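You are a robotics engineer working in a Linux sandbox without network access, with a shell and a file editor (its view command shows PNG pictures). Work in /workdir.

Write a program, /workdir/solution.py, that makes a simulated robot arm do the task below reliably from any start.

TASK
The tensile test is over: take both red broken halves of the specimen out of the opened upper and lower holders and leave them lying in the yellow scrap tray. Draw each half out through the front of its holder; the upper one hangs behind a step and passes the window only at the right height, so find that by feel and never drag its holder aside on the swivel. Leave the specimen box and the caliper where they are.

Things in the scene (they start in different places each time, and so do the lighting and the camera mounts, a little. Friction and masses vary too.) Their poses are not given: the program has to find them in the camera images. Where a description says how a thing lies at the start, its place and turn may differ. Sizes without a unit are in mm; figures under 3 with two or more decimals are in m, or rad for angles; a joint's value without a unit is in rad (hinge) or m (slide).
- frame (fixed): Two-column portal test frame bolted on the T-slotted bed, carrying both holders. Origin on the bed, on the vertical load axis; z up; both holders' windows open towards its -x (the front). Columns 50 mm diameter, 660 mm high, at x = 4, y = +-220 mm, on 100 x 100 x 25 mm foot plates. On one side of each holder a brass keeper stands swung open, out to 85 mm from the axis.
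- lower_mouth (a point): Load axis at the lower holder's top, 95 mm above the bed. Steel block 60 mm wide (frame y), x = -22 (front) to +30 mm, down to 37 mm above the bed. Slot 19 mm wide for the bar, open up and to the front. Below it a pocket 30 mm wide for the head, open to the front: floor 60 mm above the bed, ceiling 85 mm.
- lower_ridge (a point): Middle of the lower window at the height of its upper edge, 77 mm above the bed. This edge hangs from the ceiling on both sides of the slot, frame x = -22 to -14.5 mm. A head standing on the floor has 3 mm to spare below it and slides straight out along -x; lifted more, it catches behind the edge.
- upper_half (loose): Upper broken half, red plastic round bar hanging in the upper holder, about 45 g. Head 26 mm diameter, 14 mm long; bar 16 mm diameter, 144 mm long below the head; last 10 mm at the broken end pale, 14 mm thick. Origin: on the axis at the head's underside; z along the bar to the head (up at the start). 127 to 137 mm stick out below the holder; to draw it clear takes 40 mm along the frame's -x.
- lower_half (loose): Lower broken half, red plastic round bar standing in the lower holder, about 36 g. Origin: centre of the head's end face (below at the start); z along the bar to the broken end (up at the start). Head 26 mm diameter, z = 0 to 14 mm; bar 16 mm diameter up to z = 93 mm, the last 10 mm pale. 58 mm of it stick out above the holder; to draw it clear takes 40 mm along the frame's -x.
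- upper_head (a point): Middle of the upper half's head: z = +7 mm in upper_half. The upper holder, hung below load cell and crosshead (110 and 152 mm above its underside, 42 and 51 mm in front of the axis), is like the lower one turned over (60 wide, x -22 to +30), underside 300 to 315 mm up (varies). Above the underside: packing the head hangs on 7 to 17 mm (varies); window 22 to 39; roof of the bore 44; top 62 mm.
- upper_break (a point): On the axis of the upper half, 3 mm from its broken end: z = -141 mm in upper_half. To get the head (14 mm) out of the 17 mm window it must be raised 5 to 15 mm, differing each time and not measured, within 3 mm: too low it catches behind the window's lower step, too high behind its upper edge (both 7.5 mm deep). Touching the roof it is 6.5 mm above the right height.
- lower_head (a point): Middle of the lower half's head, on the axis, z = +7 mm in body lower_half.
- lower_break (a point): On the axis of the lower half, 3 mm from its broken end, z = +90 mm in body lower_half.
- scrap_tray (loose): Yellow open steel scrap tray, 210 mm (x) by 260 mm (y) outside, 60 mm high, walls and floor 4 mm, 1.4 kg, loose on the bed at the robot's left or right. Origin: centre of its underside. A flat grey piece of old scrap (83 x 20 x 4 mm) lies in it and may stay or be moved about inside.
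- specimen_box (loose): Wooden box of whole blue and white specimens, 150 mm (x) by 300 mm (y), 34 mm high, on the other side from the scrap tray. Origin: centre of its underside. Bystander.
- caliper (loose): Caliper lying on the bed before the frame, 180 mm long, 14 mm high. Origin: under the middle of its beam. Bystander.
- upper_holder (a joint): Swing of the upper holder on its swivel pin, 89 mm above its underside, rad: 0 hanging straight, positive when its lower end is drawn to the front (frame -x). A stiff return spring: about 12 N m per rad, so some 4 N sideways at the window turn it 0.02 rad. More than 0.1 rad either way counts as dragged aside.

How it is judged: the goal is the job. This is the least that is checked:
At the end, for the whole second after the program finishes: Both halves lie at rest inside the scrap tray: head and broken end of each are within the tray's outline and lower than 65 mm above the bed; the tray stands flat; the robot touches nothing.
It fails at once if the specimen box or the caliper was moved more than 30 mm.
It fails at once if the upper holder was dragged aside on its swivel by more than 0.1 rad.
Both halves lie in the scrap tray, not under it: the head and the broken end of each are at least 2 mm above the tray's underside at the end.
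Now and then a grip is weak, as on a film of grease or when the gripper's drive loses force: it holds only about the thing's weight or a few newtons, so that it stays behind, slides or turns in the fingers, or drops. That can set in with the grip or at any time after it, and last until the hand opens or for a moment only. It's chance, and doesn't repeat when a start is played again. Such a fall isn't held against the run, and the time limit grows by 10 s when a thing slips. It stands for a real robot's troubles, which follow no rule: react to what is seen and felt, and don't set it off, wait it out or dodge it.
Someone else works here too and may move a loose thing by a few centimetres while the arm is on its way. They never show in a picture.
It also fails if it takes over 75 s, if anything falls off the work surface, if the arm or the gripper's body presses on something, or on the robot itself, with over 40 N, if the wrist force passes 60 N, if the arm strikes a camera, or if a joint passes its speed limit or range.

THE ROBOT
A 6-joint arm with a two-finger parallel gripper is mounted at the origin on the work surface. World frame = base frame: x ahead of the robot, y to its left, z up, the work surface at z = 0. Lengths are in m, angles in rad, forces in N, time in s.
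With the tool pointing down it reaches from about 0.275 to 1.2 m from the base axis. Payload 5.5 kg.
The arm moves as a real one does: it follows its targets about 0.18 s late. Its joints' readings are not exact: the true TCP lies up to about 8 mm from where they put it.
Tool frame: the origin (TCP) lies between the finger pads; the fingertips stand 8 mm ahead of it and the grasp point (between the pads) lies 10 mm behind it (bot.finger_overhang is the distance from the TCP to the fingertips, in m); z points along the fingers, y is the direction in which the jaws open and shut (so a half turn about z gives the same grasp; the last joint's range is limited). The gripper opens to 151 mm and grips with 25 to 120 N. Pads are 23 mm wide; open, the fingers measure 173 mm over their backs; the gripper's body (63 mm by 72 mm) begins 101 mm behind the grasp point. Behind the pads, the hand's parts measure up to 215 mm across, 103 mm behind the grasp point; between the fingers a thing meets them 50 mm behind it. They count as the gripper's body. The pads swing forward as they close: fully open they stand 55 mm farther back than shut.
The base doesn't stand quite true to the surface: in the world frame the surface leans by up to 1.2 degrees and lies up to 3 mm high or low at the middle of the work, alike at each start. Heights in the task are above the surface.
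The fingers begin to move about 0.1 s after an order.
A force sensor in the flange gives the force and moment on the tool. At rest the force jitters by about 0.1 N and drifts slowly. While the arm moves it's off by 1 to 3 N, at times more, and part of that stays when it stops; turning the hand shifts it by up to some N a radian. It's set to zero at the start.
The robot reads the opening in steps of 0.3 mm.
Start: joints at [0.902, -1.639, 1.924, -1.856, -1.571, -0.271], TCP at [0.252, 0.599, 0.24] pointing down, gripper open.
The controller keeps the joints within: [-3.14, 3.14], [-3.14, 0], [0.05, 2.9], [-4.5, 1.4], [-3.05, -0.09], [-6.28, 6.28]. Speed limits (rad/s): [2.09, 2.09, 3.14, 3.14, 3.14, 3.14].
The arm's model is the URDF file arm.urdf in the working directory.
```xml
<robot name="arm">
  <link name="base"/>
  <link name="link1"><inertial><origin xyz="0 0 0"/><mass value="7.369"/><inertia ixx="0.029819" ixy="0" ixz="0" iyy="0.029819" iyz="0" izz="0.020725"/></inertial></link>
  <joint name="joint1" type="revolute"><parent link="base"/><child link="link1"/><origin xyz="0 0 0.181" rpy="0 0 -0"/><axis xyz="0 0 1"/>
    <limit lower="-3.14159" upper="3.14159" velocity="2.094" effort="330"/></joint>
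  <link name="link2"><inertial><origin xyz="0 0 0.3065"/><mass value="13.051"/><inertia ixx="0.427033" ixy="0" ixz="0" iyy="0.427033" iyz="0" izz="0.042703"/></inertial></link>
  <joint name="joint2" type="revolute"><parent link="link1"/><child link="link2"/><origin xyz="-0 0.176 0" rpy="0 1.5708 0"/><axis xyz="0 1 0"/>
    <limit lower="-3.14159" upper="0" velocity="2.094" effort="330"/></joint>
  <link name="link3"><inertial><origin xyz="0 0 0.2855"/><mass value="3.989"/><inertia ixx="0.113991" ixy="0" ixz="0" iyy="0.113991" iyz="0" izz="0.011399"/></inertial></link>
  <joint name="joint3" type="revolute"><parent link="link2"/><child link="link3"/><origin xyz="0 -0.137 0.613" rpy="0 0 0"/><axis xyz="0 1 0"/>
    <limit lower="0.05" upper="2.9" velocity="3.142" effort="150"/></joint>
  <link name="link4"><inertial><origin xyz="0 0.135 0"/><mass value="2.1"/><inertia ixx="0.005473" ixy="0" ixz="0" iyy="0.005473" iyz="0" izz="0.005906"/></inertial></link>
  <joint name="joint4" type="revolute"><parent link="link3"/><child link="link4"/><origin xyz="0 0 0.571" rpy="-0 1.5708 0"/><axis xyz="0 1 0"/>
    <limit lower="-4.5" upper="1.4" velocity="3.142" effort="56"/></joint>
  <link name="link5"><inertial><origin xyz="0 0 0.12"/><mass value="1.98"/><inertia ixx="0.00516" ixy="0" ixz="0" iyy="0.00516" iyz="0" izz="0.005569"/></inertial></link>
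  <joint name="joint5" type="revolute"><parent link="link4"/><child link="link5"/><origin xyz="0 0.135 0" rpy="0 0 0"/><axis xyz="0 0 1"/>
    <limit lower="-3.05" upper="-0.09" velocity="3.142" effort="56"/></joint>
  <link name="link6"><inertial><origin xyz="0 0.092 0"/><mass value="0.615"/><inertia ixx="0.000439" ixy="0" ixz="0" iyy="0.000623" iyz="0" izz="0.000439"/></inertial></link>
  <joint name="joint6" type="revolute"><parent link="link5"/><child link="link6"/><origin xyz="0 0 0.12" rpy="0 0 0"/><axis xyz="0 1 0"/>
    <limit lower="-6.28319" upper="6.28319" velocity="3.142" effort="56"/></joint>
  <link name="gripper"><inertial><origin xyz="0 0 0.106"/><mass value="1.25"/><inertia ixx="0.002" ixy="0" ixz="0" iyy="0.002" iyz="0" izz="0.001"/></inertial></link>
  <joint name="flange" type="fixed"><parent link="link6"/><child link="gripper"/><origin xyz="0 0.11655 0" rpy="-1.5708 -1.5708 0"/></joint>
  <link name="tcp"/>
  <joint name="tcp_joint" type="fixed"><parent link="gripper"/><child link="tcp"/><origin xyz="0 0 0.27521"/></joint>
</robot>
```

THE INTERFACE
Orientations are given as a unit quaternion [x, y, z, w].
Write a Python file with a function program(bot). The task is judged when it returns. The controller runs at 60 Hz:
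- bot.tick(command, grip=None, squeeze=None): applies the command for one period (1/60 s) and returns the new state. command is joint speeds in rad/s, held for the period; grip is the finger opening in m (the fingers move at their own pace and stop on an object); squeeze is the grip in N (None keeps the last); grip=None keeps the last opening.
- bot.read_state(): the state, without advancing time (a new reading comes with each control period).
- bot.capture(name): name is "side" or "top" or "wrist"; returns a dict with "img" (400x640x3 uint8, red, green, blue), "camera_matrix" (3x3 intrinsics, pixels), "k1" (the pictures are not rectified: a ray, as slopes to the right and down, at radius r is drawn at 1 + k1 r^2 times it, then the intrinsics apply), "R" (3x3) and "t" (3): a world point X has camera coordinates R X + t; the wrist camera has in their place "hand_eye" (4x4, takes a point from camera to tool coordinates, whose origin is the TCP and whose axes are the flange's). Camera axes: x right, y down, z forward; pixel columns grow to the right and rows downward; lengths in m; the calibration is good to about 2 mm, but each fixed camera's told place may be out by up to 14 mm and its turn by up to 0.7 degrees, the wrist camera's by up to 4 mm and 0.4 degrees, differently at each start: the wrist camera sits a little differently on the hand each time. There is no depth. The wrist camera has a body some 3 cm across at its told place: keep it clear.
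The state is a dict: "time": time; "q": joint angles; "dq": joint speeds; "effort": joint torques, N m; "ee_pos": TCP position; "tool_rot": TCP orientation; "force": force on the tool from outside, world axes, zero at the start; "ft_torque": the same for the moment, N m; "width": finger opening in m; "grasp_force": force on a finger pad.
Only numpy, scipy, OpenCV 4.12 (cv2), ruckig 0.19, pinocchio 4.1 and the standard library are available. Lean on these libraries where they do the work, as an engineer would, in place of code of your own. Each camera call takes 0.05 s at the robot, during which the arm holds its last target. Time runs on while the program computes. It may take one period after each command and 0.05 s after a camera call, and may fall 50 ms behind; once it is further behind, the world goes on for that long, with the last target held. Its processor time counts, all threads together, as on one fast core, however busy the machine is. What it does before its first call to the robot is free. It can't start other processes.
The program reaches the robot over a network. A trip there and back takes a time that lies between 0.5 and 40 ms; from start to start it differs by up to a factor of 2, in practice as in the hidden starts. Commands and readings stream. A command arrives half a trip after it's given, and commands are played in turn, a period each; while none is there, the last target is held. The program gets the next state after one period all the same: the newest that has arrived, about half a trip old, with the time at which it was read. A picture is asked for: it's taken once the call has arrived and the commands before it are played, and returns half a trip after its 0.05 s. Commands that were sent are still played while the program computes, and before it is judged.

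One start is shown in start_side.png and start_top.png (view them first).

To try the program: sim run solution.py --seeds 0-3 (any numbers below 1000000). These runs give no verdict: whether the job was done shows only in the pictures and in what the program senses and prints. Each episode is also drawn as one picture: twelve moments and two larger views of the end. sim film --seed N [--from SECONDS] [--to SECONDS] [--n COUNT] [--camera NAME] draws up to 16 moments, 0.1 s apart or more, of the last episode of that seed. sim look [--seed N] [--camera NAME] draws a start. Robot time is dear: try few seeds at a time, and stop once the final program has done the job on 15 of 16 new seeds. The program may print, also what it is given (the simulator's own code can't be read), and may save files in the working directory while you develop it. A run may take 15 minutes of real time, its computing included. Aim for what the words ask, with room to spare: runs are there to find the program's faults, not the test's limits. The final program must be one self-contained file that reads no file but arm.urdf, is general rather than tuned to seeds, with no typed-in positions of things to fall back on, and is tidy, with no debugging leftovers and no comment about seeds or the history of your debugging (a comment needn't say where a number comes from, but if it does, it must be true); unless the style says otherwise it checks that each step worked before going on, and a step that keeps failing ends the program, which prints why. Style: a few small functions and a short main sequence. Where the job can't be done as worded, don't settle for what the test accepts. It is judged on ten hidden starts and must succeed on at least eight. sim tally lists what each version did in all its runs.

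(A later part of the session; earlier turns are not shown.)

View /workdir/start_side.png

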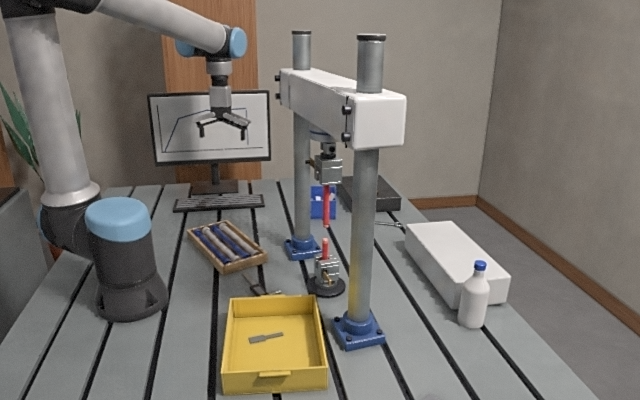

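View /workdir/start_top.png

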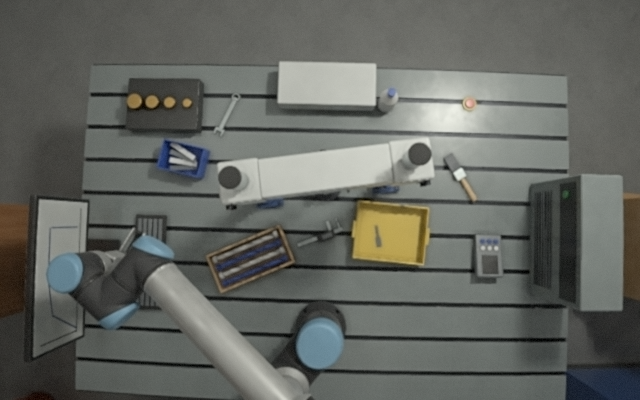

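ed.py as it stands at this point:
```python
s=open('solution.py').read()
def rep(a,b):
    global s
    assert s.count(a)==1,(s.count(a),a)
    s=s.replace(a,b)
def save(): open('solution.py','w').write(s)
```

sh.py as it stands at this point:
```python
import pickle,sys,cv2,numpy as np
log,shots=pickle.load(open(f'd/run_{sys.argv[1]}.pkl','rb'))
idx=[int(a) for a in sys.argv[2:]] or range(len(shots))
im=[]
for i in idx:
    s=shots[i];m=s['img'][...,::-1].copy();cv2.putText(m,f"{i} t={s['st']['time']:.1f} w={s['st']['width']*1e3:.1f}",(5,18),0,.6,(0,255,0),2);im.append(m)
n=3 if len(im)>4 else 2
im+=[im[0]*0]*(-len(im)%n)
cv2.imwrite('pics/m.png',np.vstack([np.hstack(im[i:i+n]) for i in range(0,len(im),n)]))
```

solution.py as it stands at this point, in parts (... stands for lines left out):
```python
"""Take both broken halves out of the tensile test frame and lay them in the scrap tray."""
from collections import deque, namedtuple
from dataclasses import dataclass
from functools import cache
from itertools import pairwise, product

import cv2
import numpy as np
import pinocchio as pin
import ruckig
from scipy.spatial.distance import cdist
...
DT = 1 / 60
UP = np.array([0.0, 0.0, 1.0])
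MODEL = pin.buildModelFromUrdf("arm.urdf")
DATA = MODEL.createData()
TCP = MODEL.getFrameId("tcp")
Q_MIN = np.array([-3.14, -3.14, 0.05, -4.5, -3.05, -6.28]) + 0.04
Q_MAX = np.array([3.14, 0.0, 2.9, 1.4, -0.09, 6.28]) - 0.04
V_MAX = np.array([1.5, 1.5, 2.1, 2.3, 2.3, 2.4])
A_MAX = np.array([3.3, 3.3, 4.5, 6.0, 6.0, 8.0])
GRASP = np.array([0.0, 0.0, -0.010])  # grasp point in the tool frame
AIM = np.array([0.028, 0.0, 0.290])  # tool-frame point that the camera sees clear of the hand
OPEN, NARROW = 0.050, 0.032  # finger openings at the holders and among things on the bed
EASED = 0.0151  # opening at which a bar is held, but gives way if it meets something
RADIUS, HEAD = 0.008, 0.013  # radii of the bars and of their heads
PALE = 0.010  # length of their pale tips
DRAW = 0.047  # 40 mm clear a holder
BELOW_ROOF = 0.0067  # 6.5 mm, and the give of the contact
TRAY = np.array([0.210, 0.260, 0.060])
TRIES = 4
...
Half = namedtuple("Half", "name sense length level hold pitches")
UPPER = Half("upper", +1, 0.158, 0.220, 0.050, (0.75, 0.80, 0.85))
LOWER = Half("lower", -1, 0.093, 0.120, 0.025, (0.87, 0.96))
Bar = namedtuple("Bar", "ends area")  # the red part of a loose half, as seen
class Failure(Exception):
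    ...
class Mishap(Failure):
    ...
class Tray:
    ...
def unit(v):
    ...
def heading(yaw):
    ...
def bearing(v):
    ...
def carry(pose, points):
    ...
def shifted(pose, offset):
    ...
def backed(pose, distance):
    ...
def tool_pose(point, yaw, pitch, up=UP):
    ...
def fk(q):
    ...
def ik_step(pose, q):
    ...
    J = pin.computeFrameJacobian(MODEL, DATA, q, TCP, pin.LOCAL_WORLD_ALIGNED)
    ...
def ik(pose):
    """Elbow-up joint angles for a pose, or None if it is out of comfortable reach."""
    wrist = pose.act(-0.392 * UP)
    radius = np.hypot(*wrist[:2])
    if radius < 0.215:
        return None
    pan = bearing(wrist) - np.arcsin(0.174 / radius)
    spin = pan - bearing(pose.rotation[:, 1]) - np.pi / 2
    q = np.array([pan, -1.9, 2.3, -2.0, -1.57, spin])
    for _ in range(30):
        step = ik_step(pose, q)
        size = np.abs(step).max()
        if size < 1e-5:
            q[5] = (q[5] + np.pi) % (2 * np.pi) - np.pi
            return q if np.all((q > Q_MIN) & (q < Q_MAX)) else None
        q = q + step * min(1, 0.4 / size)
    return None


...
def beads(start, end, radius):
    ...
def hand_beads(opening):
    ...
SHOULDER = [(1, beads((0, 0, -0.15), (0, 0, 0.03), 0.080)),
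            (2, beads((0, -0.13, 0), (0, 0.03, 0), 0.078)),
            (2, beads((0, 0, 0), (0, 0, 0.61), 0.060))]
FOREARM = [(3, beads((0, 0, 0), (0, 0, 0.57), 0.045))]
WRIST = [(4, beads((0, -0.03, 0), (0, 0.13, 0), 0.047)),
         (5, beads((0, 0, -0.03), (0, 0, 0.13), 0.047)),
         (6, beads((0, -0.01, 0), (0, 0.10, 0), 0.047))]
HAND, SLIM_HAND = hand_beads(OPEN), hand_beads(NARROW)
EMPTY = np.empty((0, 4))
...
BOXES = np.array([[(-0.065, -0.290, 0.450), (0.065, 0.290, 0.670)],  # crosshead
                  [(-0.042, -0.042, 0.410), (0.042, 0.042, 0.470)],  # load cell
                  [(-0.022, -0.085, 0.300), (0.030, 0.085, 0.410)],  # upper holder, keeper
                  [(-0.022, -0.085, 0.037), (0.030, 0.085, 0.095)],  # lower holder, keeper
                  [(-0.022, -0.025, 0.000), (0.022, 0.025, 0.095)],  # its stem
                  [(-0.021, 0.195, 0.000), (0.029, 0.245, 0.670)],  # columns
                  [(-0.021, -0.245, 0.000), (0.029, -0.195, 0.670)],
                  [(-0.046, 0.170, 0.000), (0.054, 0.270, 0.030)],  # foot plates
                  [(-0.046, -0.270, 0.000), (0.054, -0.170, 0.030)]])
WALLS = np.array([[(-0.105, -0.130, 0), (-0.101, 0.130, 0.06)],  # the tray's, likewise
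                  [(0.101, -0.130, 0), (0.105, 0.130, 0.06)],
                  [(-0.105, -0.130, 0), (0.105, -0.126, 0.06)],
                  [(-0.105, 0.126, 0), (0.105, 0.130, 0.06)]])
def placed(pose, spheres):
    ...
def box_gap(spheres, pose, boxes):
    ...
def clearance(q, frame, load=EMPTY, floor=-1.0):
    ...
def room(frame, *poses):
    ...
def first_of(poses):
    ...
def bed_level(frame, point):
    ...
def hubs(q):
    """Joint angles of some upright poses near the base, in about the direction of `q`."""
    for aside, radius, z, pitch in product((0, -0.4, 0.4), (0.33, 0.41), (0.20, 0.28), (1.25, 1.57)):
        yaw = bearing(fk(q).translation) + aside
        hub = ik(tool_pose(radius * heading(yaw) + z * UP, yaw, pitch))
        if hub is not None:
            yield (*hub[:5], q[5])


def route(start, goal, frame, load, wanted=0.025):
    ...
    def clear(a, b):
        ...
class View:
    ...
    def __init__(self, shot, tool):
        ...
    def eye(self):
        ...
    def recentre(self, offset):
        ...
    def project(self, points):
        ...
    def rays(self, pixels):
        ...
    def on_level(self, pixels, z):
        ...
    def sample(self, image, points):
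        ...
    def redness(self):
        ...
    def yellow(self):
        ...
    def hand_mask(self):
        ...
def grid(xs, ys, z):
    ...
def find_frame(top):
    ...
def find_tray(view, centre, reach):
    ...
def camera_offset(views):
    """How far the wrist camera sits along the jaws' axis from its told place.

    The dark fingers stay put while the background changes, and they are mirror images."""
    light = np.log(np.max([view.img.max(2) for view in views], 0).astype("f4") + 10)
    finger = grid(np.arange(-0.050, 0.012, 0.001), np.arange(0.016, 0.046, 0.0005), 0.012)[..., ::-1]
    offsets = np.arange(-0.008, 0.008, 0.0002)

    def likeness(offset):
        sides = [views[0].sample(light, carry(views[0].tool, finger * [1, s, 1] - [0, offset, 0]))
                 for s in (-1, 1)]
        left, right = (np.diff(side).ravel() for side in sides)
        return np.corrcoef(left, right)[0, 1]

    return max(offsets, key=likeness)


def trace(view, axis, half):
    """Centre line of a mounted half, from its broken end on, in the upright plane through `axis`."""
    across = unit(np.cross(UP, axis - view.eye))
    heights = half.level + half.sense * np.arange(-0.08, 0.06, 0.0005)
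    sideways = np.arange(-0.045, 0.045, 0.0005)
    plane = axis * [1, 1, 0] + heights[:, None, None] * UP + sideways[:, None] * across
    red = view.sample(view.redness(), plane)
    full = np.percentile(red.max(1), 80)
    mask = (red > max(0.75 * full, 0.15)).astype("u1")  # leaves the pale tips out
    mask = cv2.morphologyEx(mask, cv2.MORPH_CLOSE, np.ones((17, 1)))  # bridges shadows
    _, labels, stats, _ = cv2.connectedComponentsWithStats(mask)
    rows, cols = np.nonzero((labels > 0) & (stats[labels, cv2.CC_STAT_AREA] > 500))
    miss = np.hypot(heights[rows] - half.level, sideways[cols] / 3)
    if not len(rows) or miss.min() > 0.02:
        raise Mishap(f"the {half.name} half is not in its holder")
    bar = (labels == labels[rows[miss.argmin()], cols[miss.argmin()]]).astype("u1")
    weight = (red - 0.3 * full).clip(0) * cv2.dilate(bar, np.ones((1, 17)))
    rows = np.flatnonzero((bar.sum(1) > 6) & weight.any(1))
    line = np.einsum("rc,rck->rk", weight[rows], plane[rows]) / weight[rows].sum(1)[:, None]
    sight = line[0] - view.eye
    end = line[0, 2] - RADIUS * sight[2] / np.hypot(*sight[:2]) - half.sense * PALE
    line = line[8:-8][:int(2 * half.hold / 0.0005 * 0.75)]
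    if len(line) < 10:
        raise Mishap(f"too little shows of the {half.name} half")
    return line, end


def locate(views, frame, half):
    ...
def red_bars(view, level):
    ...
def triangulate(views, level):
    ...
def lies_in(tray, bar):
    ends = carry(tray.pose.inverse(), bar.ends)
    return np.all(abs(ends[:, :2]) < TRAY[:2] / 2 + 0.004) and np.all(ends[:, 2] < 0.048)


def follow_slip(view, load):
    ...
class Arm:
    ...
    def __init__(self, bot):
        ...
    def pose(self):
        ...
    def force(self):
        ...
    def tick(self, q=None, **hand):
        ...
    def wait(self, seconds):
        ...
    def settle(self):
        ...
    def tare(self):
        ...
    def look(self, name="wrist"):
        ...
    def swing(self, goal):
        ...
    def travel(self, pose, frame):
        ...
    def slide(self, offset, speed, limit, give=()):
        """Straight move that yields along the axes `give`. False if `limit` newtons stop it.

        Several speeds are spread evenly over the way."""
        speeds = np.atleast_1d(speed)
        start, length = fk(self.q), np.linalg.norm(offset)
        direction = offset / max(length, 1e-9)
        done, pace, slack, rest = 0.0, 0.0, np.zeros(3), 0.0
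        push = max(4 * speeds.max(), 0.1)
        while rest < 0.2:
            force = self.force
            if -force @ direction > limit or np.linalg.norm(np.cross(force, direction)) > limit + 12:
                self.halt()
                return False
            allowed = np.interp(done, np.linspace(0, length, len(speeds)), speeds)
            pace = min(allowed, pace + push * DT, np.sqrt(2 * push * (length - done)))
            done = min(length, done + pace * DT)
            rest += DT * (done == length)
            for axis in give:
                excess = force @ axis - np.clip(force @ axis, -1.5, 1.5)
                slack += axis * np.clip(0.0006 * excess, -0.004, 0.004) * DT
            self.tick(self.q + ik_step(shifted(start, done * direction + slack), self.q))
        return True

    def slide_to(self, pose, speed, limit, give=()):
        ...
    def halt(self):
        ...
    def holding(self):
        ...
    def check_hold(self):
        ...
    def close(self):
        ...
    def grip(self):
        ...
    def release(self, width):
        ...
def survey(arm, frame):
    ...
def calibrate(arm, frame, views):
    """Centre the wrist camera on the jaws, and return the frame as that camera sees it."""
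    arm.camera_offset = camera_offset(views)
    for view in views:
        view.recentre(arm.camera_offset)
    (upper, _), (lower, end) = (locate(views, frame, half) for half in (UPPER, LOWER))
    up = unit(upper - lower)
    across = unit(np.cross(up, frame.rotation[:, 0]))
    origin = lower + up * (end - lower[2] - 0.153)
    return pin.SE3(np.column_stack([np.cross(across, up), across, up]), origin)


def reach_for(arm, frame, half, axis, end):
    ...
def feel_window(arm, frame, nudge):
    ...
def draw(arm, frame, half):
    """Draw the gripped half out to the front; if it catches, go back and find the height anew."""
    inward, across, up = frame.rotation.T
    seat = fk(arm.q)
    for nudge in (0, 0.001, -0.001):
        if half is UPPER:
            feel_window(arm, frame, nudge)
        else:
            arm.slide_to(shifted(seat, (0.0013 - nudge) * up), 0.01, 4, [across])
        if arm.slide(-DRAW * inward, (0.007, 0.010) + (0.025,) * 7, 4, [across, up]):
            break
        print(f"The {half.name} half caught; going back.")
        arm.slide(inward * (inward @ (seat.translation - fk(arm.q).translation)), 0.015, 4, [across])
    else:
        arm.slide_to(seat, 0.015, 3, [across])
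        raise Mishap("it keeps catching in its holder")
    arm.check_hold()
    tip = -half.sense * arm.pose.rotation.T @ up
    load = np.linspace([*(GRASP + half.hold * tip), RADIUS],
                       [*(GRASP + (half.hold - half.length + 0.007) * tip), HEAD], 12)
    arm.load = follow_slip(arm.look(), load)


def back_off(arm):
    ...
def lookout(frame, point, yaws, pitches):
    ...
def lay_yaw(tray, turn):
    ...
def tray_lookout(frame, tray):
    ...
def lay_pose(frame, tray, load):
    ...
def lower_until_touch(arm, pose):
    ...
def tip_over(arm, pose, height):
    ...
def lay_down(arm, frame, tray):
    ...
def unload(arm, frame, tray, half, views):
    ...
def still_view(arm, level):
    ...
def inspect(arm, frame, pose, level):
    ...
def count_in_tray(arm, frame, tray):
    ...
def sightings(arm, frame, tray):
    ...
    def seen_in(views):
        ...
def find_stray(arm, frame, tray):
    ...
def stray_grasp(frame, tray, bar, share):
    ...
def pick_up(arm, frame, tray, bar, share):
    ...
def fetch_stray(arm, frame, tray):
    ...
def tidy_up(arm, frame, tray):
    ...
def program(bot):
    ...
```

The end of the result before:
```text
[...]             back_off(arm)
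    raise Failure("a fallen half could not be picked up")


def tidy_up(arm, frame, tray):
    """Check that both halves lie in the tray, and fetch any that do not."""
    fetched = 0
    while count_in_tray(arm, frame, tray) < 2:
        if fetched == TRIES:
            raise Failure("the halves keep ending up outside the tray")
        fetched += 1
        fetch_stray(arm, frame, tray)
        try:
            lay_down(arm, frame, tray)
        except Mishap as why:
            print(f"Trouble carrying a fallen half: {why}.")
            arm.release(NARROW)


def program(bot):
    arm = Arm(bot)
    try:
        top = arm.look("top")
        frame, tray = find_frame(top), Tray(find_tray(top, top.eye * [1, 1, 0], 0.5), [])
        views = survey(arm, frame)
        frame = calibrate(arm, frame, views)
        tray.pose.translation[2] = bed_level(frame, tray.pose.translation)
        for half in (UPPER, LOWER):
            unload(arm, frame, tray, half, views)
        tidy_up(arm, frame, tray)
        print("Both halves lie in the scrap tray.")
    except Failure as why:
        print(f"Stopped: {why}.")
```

```bash
cd /workdir; python3 - <<'E'
import ed
from ed import rep,save
rep('''    for aside, radius, z, pitch in product((0, -0.4, 0.4), (0.33, 0.41), (0.20, 0.28), (1.25, 1.57)):''','''    for aside, radius, z, pitch in product((0, -0.4, 0.4), (0.33, 0.41), (0.2, 0.28), (1.25, 1.57)):''')
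rep('''        arm.slide(inward * (inward @ (seat.translation - fk(arm.q).translation)), 0.015, 4, [across])
''','''        drawn = inward @ (seat.translation - fk(arm.q).translation)
        arm.slide(drawn * inward, 0.015, 4, [across])
''')
rep('''            if -force @ direction > limit or np.linalg.norm(np.cross(force, direction)) > limit + 12:
''','''            sideways = np.linalg.norm(np.cross(force, direction))
            if -force @ direction > limit or sideways > limit + 12:
''')
rep('''    finger = grid(np.arange(-0.050, 0.012, 0.001), np.arange(0.016, 0.046, 0.0005), 0.012)[..., ::-1]
''','''    lengthwise, sideways = np.arange(-0.050, 0.012, 0.001), np.arange(0.016, 0.046, 0.0005)
    finger = grid(lengthwise, sideways, 0.012)[..., ::-1]
''')
rep('''"""Centre line of a mounted half, from its broken end on, in the upright plane through `axis`."""''','''"""Centre line of a mounted half in the upright plane through `axis`, and its end's height."""''')
rep("wrist = pose.act(-0.392 * UP)\n","wrist = pose.act(-0.392 * UP)  # centre of joint 5\n")
rep("np.arcsin(0.174 / radius)\n","np.arcsin(0.174 / radius)  # the wrist runs 174 mm beside the base axis\n")
rep("origin = lower + up * (end - lower[2] - 0.153)\n","origin = lower + up * (end - lower[2] - 0.060 - LOWER.length)  # it stands 60 mm up\n")
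rep("ends[:, 2] < 0.048","ends[:, 2] < 0.050")
rep('''"""Take both broken halves out of the tensile test frame and lay them in the scrap tray."""''','''"""Take both broken halves out of the tensile test frame and lay them in the scrap tray.

The top camera gives frame and tray roughly, the wrist camera measures from close by, and the
force sensor finds the upper window and the tray's floor. Halves that fall are picked up last.
"""''')
save()
E
awk 'length>100{print FNR": "length}' solution.py; grep -n 'print(' solution.py; sim run solution.py --seeds 1000-1007
cat > mont.py <<'E'
import sys,glob,cv2,numpy as np,os
im=[]
for s in range(int(sys.argv[1]),int(sys.argv[2])+1):
    m=cv2.imread(max(glob.glob(f'pics/film_*_{s}.png'),key=os.path.getmtime))[675:];cv2.putText(m,str(s),(10,50),0,1,(0,255,0),2);im.append(cv2.resize(m,None,fx=.8,fy=.8,interpolation=3))
cv2.imwrite('pics/m.png',np.vstack([np.hstack(im[i:i+2]) for i in range(0,len(im),2)]))
E
python3 mont.py 1000 1007
```

View /workdir/pics/m.png

```text
605:            print("The grip is weak; gripping again.")
683:        print(f"The {half.name} half caught; going back.")
775:        print("It touched down early, so it may hang askew; tipping it over.")
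789:            print(f"To be picked up later: {why}.")
798:            print(f"Trouble with the {half.name} half: {why}.")
906:            print(f"Trouble picking up a fallen half: {why}.")
922:            print(f"Trouble carrying a fallen half: {why}.")
937:        print("Both halves lie in the scrap tray.")
939:        print(f"Stopped: {why}.")
seed 1000: ran (43.27 s, 0.2 s of it while the program computed)
  peaks (forces smoothed over 0.04 s; joint_speed as a share of its limit): {'wrist_N': 18.21, 'joint_speed': 0.76}
  printed:
    Both halves lie in the scrap tray.
seed 1001: ran (43.88 s, 0.22 s of it while the program computed)
  peaks (forces smoothed over 0.04 s; joint_speed as a share of its limit): {'wrist_N': 20.36, 'joint_speed': 0.76}
  printed:
    Both halves lie in the scrap tray.
seed 1002: ran (44.48 s, 0.2 s of it while the program computed)
  peaks (forces smoothed over 0.04 s; joint_speed as a share of its limit): {'wrist_N': 11.68, 'joint_speed': 0.76}
  printed:
    Both halves lie in the scrap tray.
seed 1003: ran (44.74 s, 0.19 s of it while the program computed)
  peaks (forces smoothed over 0.04 s; joint_speed as a share of its limit): {'wrist_N': 14.61, 'joint_speed': 0.76}
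  printed:
    Both halves lie in the scrap tray.
seed 1004: ran (45.43 s, 0.21 s of it while the program computed)
  peaks (forces smoothed over 0.04 s; joint_speed as a share of its limit): {'wrist_N': 17.94, 'joint_speed': 0.76}
  printed:
    Both halves lie in the scrap tray.
seed 1005: ran (44.32 s, 0.34 s of it while the program computed)
  peaks (forces smoothed over 0.04 s; joint_speed as a share of its limit): {'wrist_N': 16.43, 'joint_speed': 0.76}
  printed:
    Both halves lie in the scrap tray.
seed 1006: ran (42.78 s, 0.17 s of it while the program computed)
  peaks (forces smoothed over 0.04 s; joint_speed as a share of its limit): {'wrist_N': 17.36, 'joint_speed': 0.76}
  printed:
    Both halves lie in the scrap tray.
seed 1007: ran (44.61 s, 0.18 s of it while the program computed)
  peaks (forces smoothed over 0.04 s; joint_speed as a share of its limit): {'wrist_N': 19.2, 'joint_speed': 0.76}
  printed:
    Both halves lie in the scrap tray.
seed 1000 drawn, picture: /workdir/pics/film_42_1000.png
seed 1001 drawn, picture: /workdir/pics/film_42_1001.png
seed 1002 drawn, picture: /workdir/pics/film_42_1002.png
seed 1003 drawn, picture: /workdir/pics/film_42_1003.png
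seed 1004 drawn, picture: /workdir/pics/film_42_1004.png
seed 1005 drawn, picture: /workdir/pics/film_42_1005.png
seed 1006 drawn, picture: /workdir/pics/film_42_1006.png
seed 1007 drawn, picture: /workdir/pics/film_42_1007.png
8 run
```

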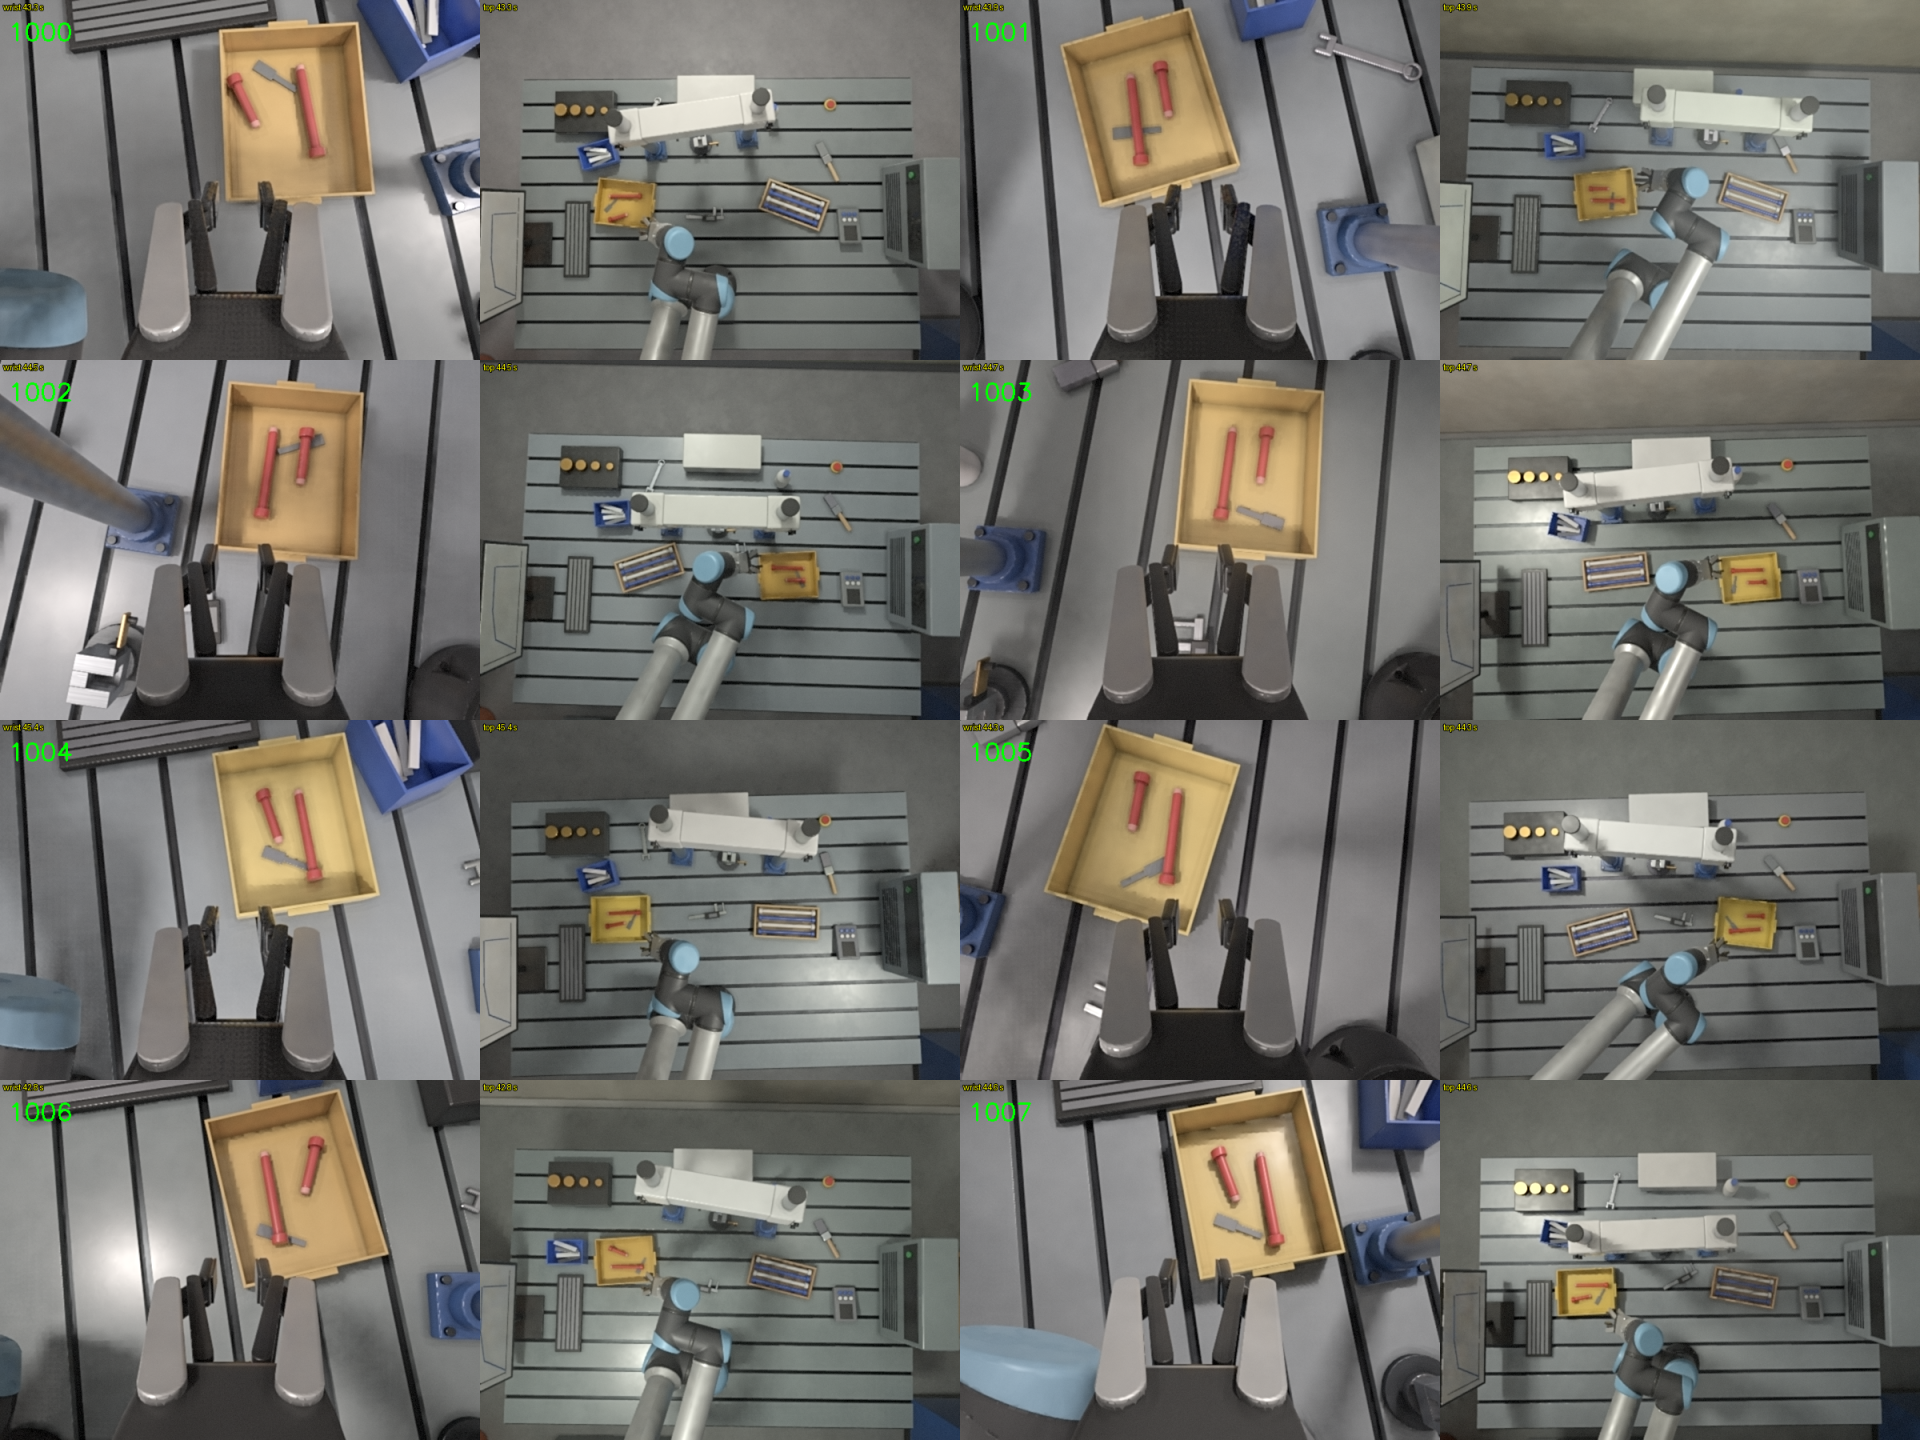

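```bash
cd /workdir; sim run solution.py --seeds 1008-1015 | grep -v drawn; python3 mont.py 1008 1015; sim tally | tail -30
```

View /workdir/pics/m.png

```text
seed 1008: ran (45.54 s, 0.17 s of it while the program computed)
  peaks (forces smoothed over 0.04 s; joint_speed as a share of its limit): {'wrist_N': 12.8, 'joint_speed': 0.76}
  printed:
    Both halves lie in the scrap tray.
seed 1009: ran (46.18 s, 0.2 s of it while the program computed)
  peaks (forces smoothed over 0.04 s; joint_speed as a share of its limit): {'wrist_N': 13.17, 'joint_speed': 0.76}
  printed:
    Both halves lie in the scrap tray.
seed 1010: ran (44.96 s, 0.2 s of it while the program computed)
  peaks (forces smoothed over 0.04 s; joint_speed as a share of its limit): {'wrist_N': 15.59, 'joint_speed': 0.76}
  printed:
    Both halves lie in the scrap tray.
seed 1011: ran (44.36 s, 0.23 s of it while the program computed)
  peaks (forces smoothed over 0.04 s; joint_speed as a share of its limit): {'wrist_N': 15.95, 'joint_speed': 0.76}
  printed:
    Both halves lie in the scrap tray.
seed 1012: ran (47.84 s, 0.19 s of it while the program computed)
  peaks (forces smoothed over 0.04 s; joint_speed as a share of its limit): {'wrist_N': 11.95, 'joint_speed': 0.76}
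  printed:
    Both halves lie in the scrap tray.
seed 1013: ran (46.3 s, 0.17 s of it while the program computed)
  peaks (forces smoothed over 0.04 s; joint_speed as a share of its limit): {'wrist_N': 13.04, 'joint_speed': 0.76}
  printed:
    The grip is weak; gripping again.
    Both halves lie in the scrap tray.
seed 1014: ran (50.29 s, 0.3 s of it while the program computed)
  peaks (forces smoothed over 0.04 s; joint_speed as a share of its limit): {'wrist_N': 14.33, 'joint_speed': 0.75}
  printed:
    The grip is weak; gripping again.
    Both halves lie in the scrap tray.
seed 1015: ran (44.45 s, 0.19 s of it while the program computed)
  peaks (forces smoothed over 0.04 s; joint_speed as a share of its limit): {'wrist_N': 17.3, 'joint_speed': 0.73}
  printed:
    Both halves lie in the scrap tray.
8 run
versions 1-9: 23 runs
version 10, dev.py: 1 runs, on seeds 5; peak wrist force 34 N, highest fall 136 mm
version 11, dev.py: 1 runs, on seeds 5; peak wrist force 29 N, highest fall 148 mm
version 12, dev.py: 1 runs, on seeds 7; peak wrist force 37 N, highest fall 109 mm
version 13, dev.py: 1 runs, on seeds 8; peak wrist force 12 N, highest fall 65 mm
version 14, dev.py: 1 runs, on seeds 9; peak wrist force 17 N, highest fall 84 mm
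version 15, dev.py: 1 runs, on seeds 10; peak wrist force 10 N, highest fall 11 mm
version 16, dev.py: 1 runs, on seeds 11; peak wrist force 23 N, highest fall 3 mm
version 17, dev.py: 1 runs, on seeds 12; peak wrist force 42 N, highest fall 8 mm
version 18, dev.py: 1 runs, on seeds 11; peak wrist force 21 N, highest fall 0 mm
version 19, dev.py: 1 runs, on seeds 12; peak wrist force 19 N, highest fall 9 mm
version 20, dev.py: 1 runs, on seeds 13; peak wrist force 13 N, highest fall 8 mm
version 21, solution.py as it stands: 16 runs, on seeds 1000-1015; peak wrist force 20 N, highest fall 10 mm
```

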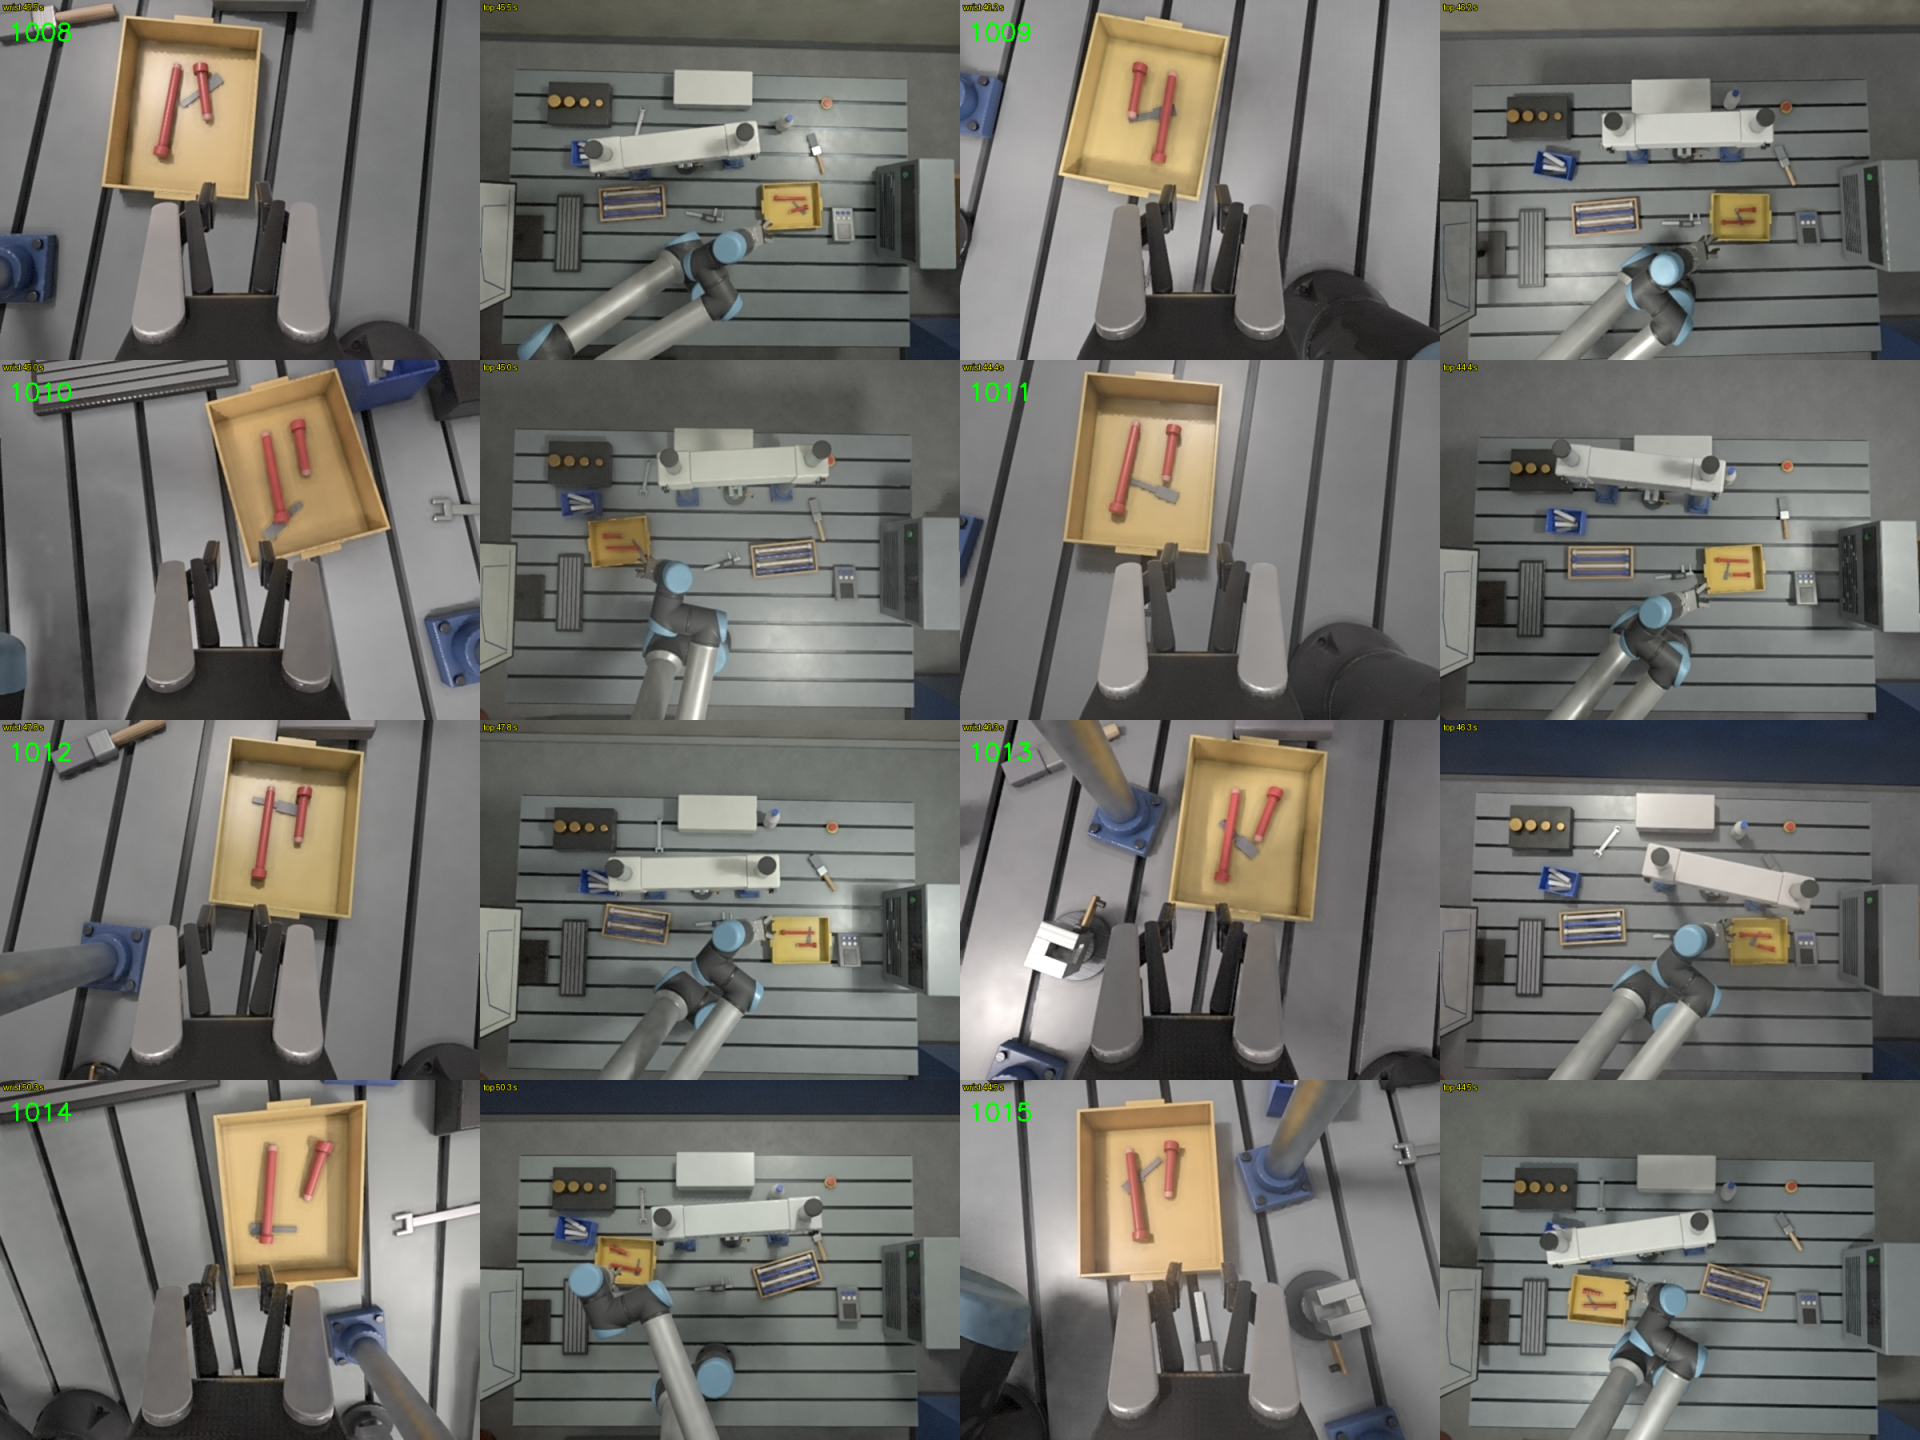

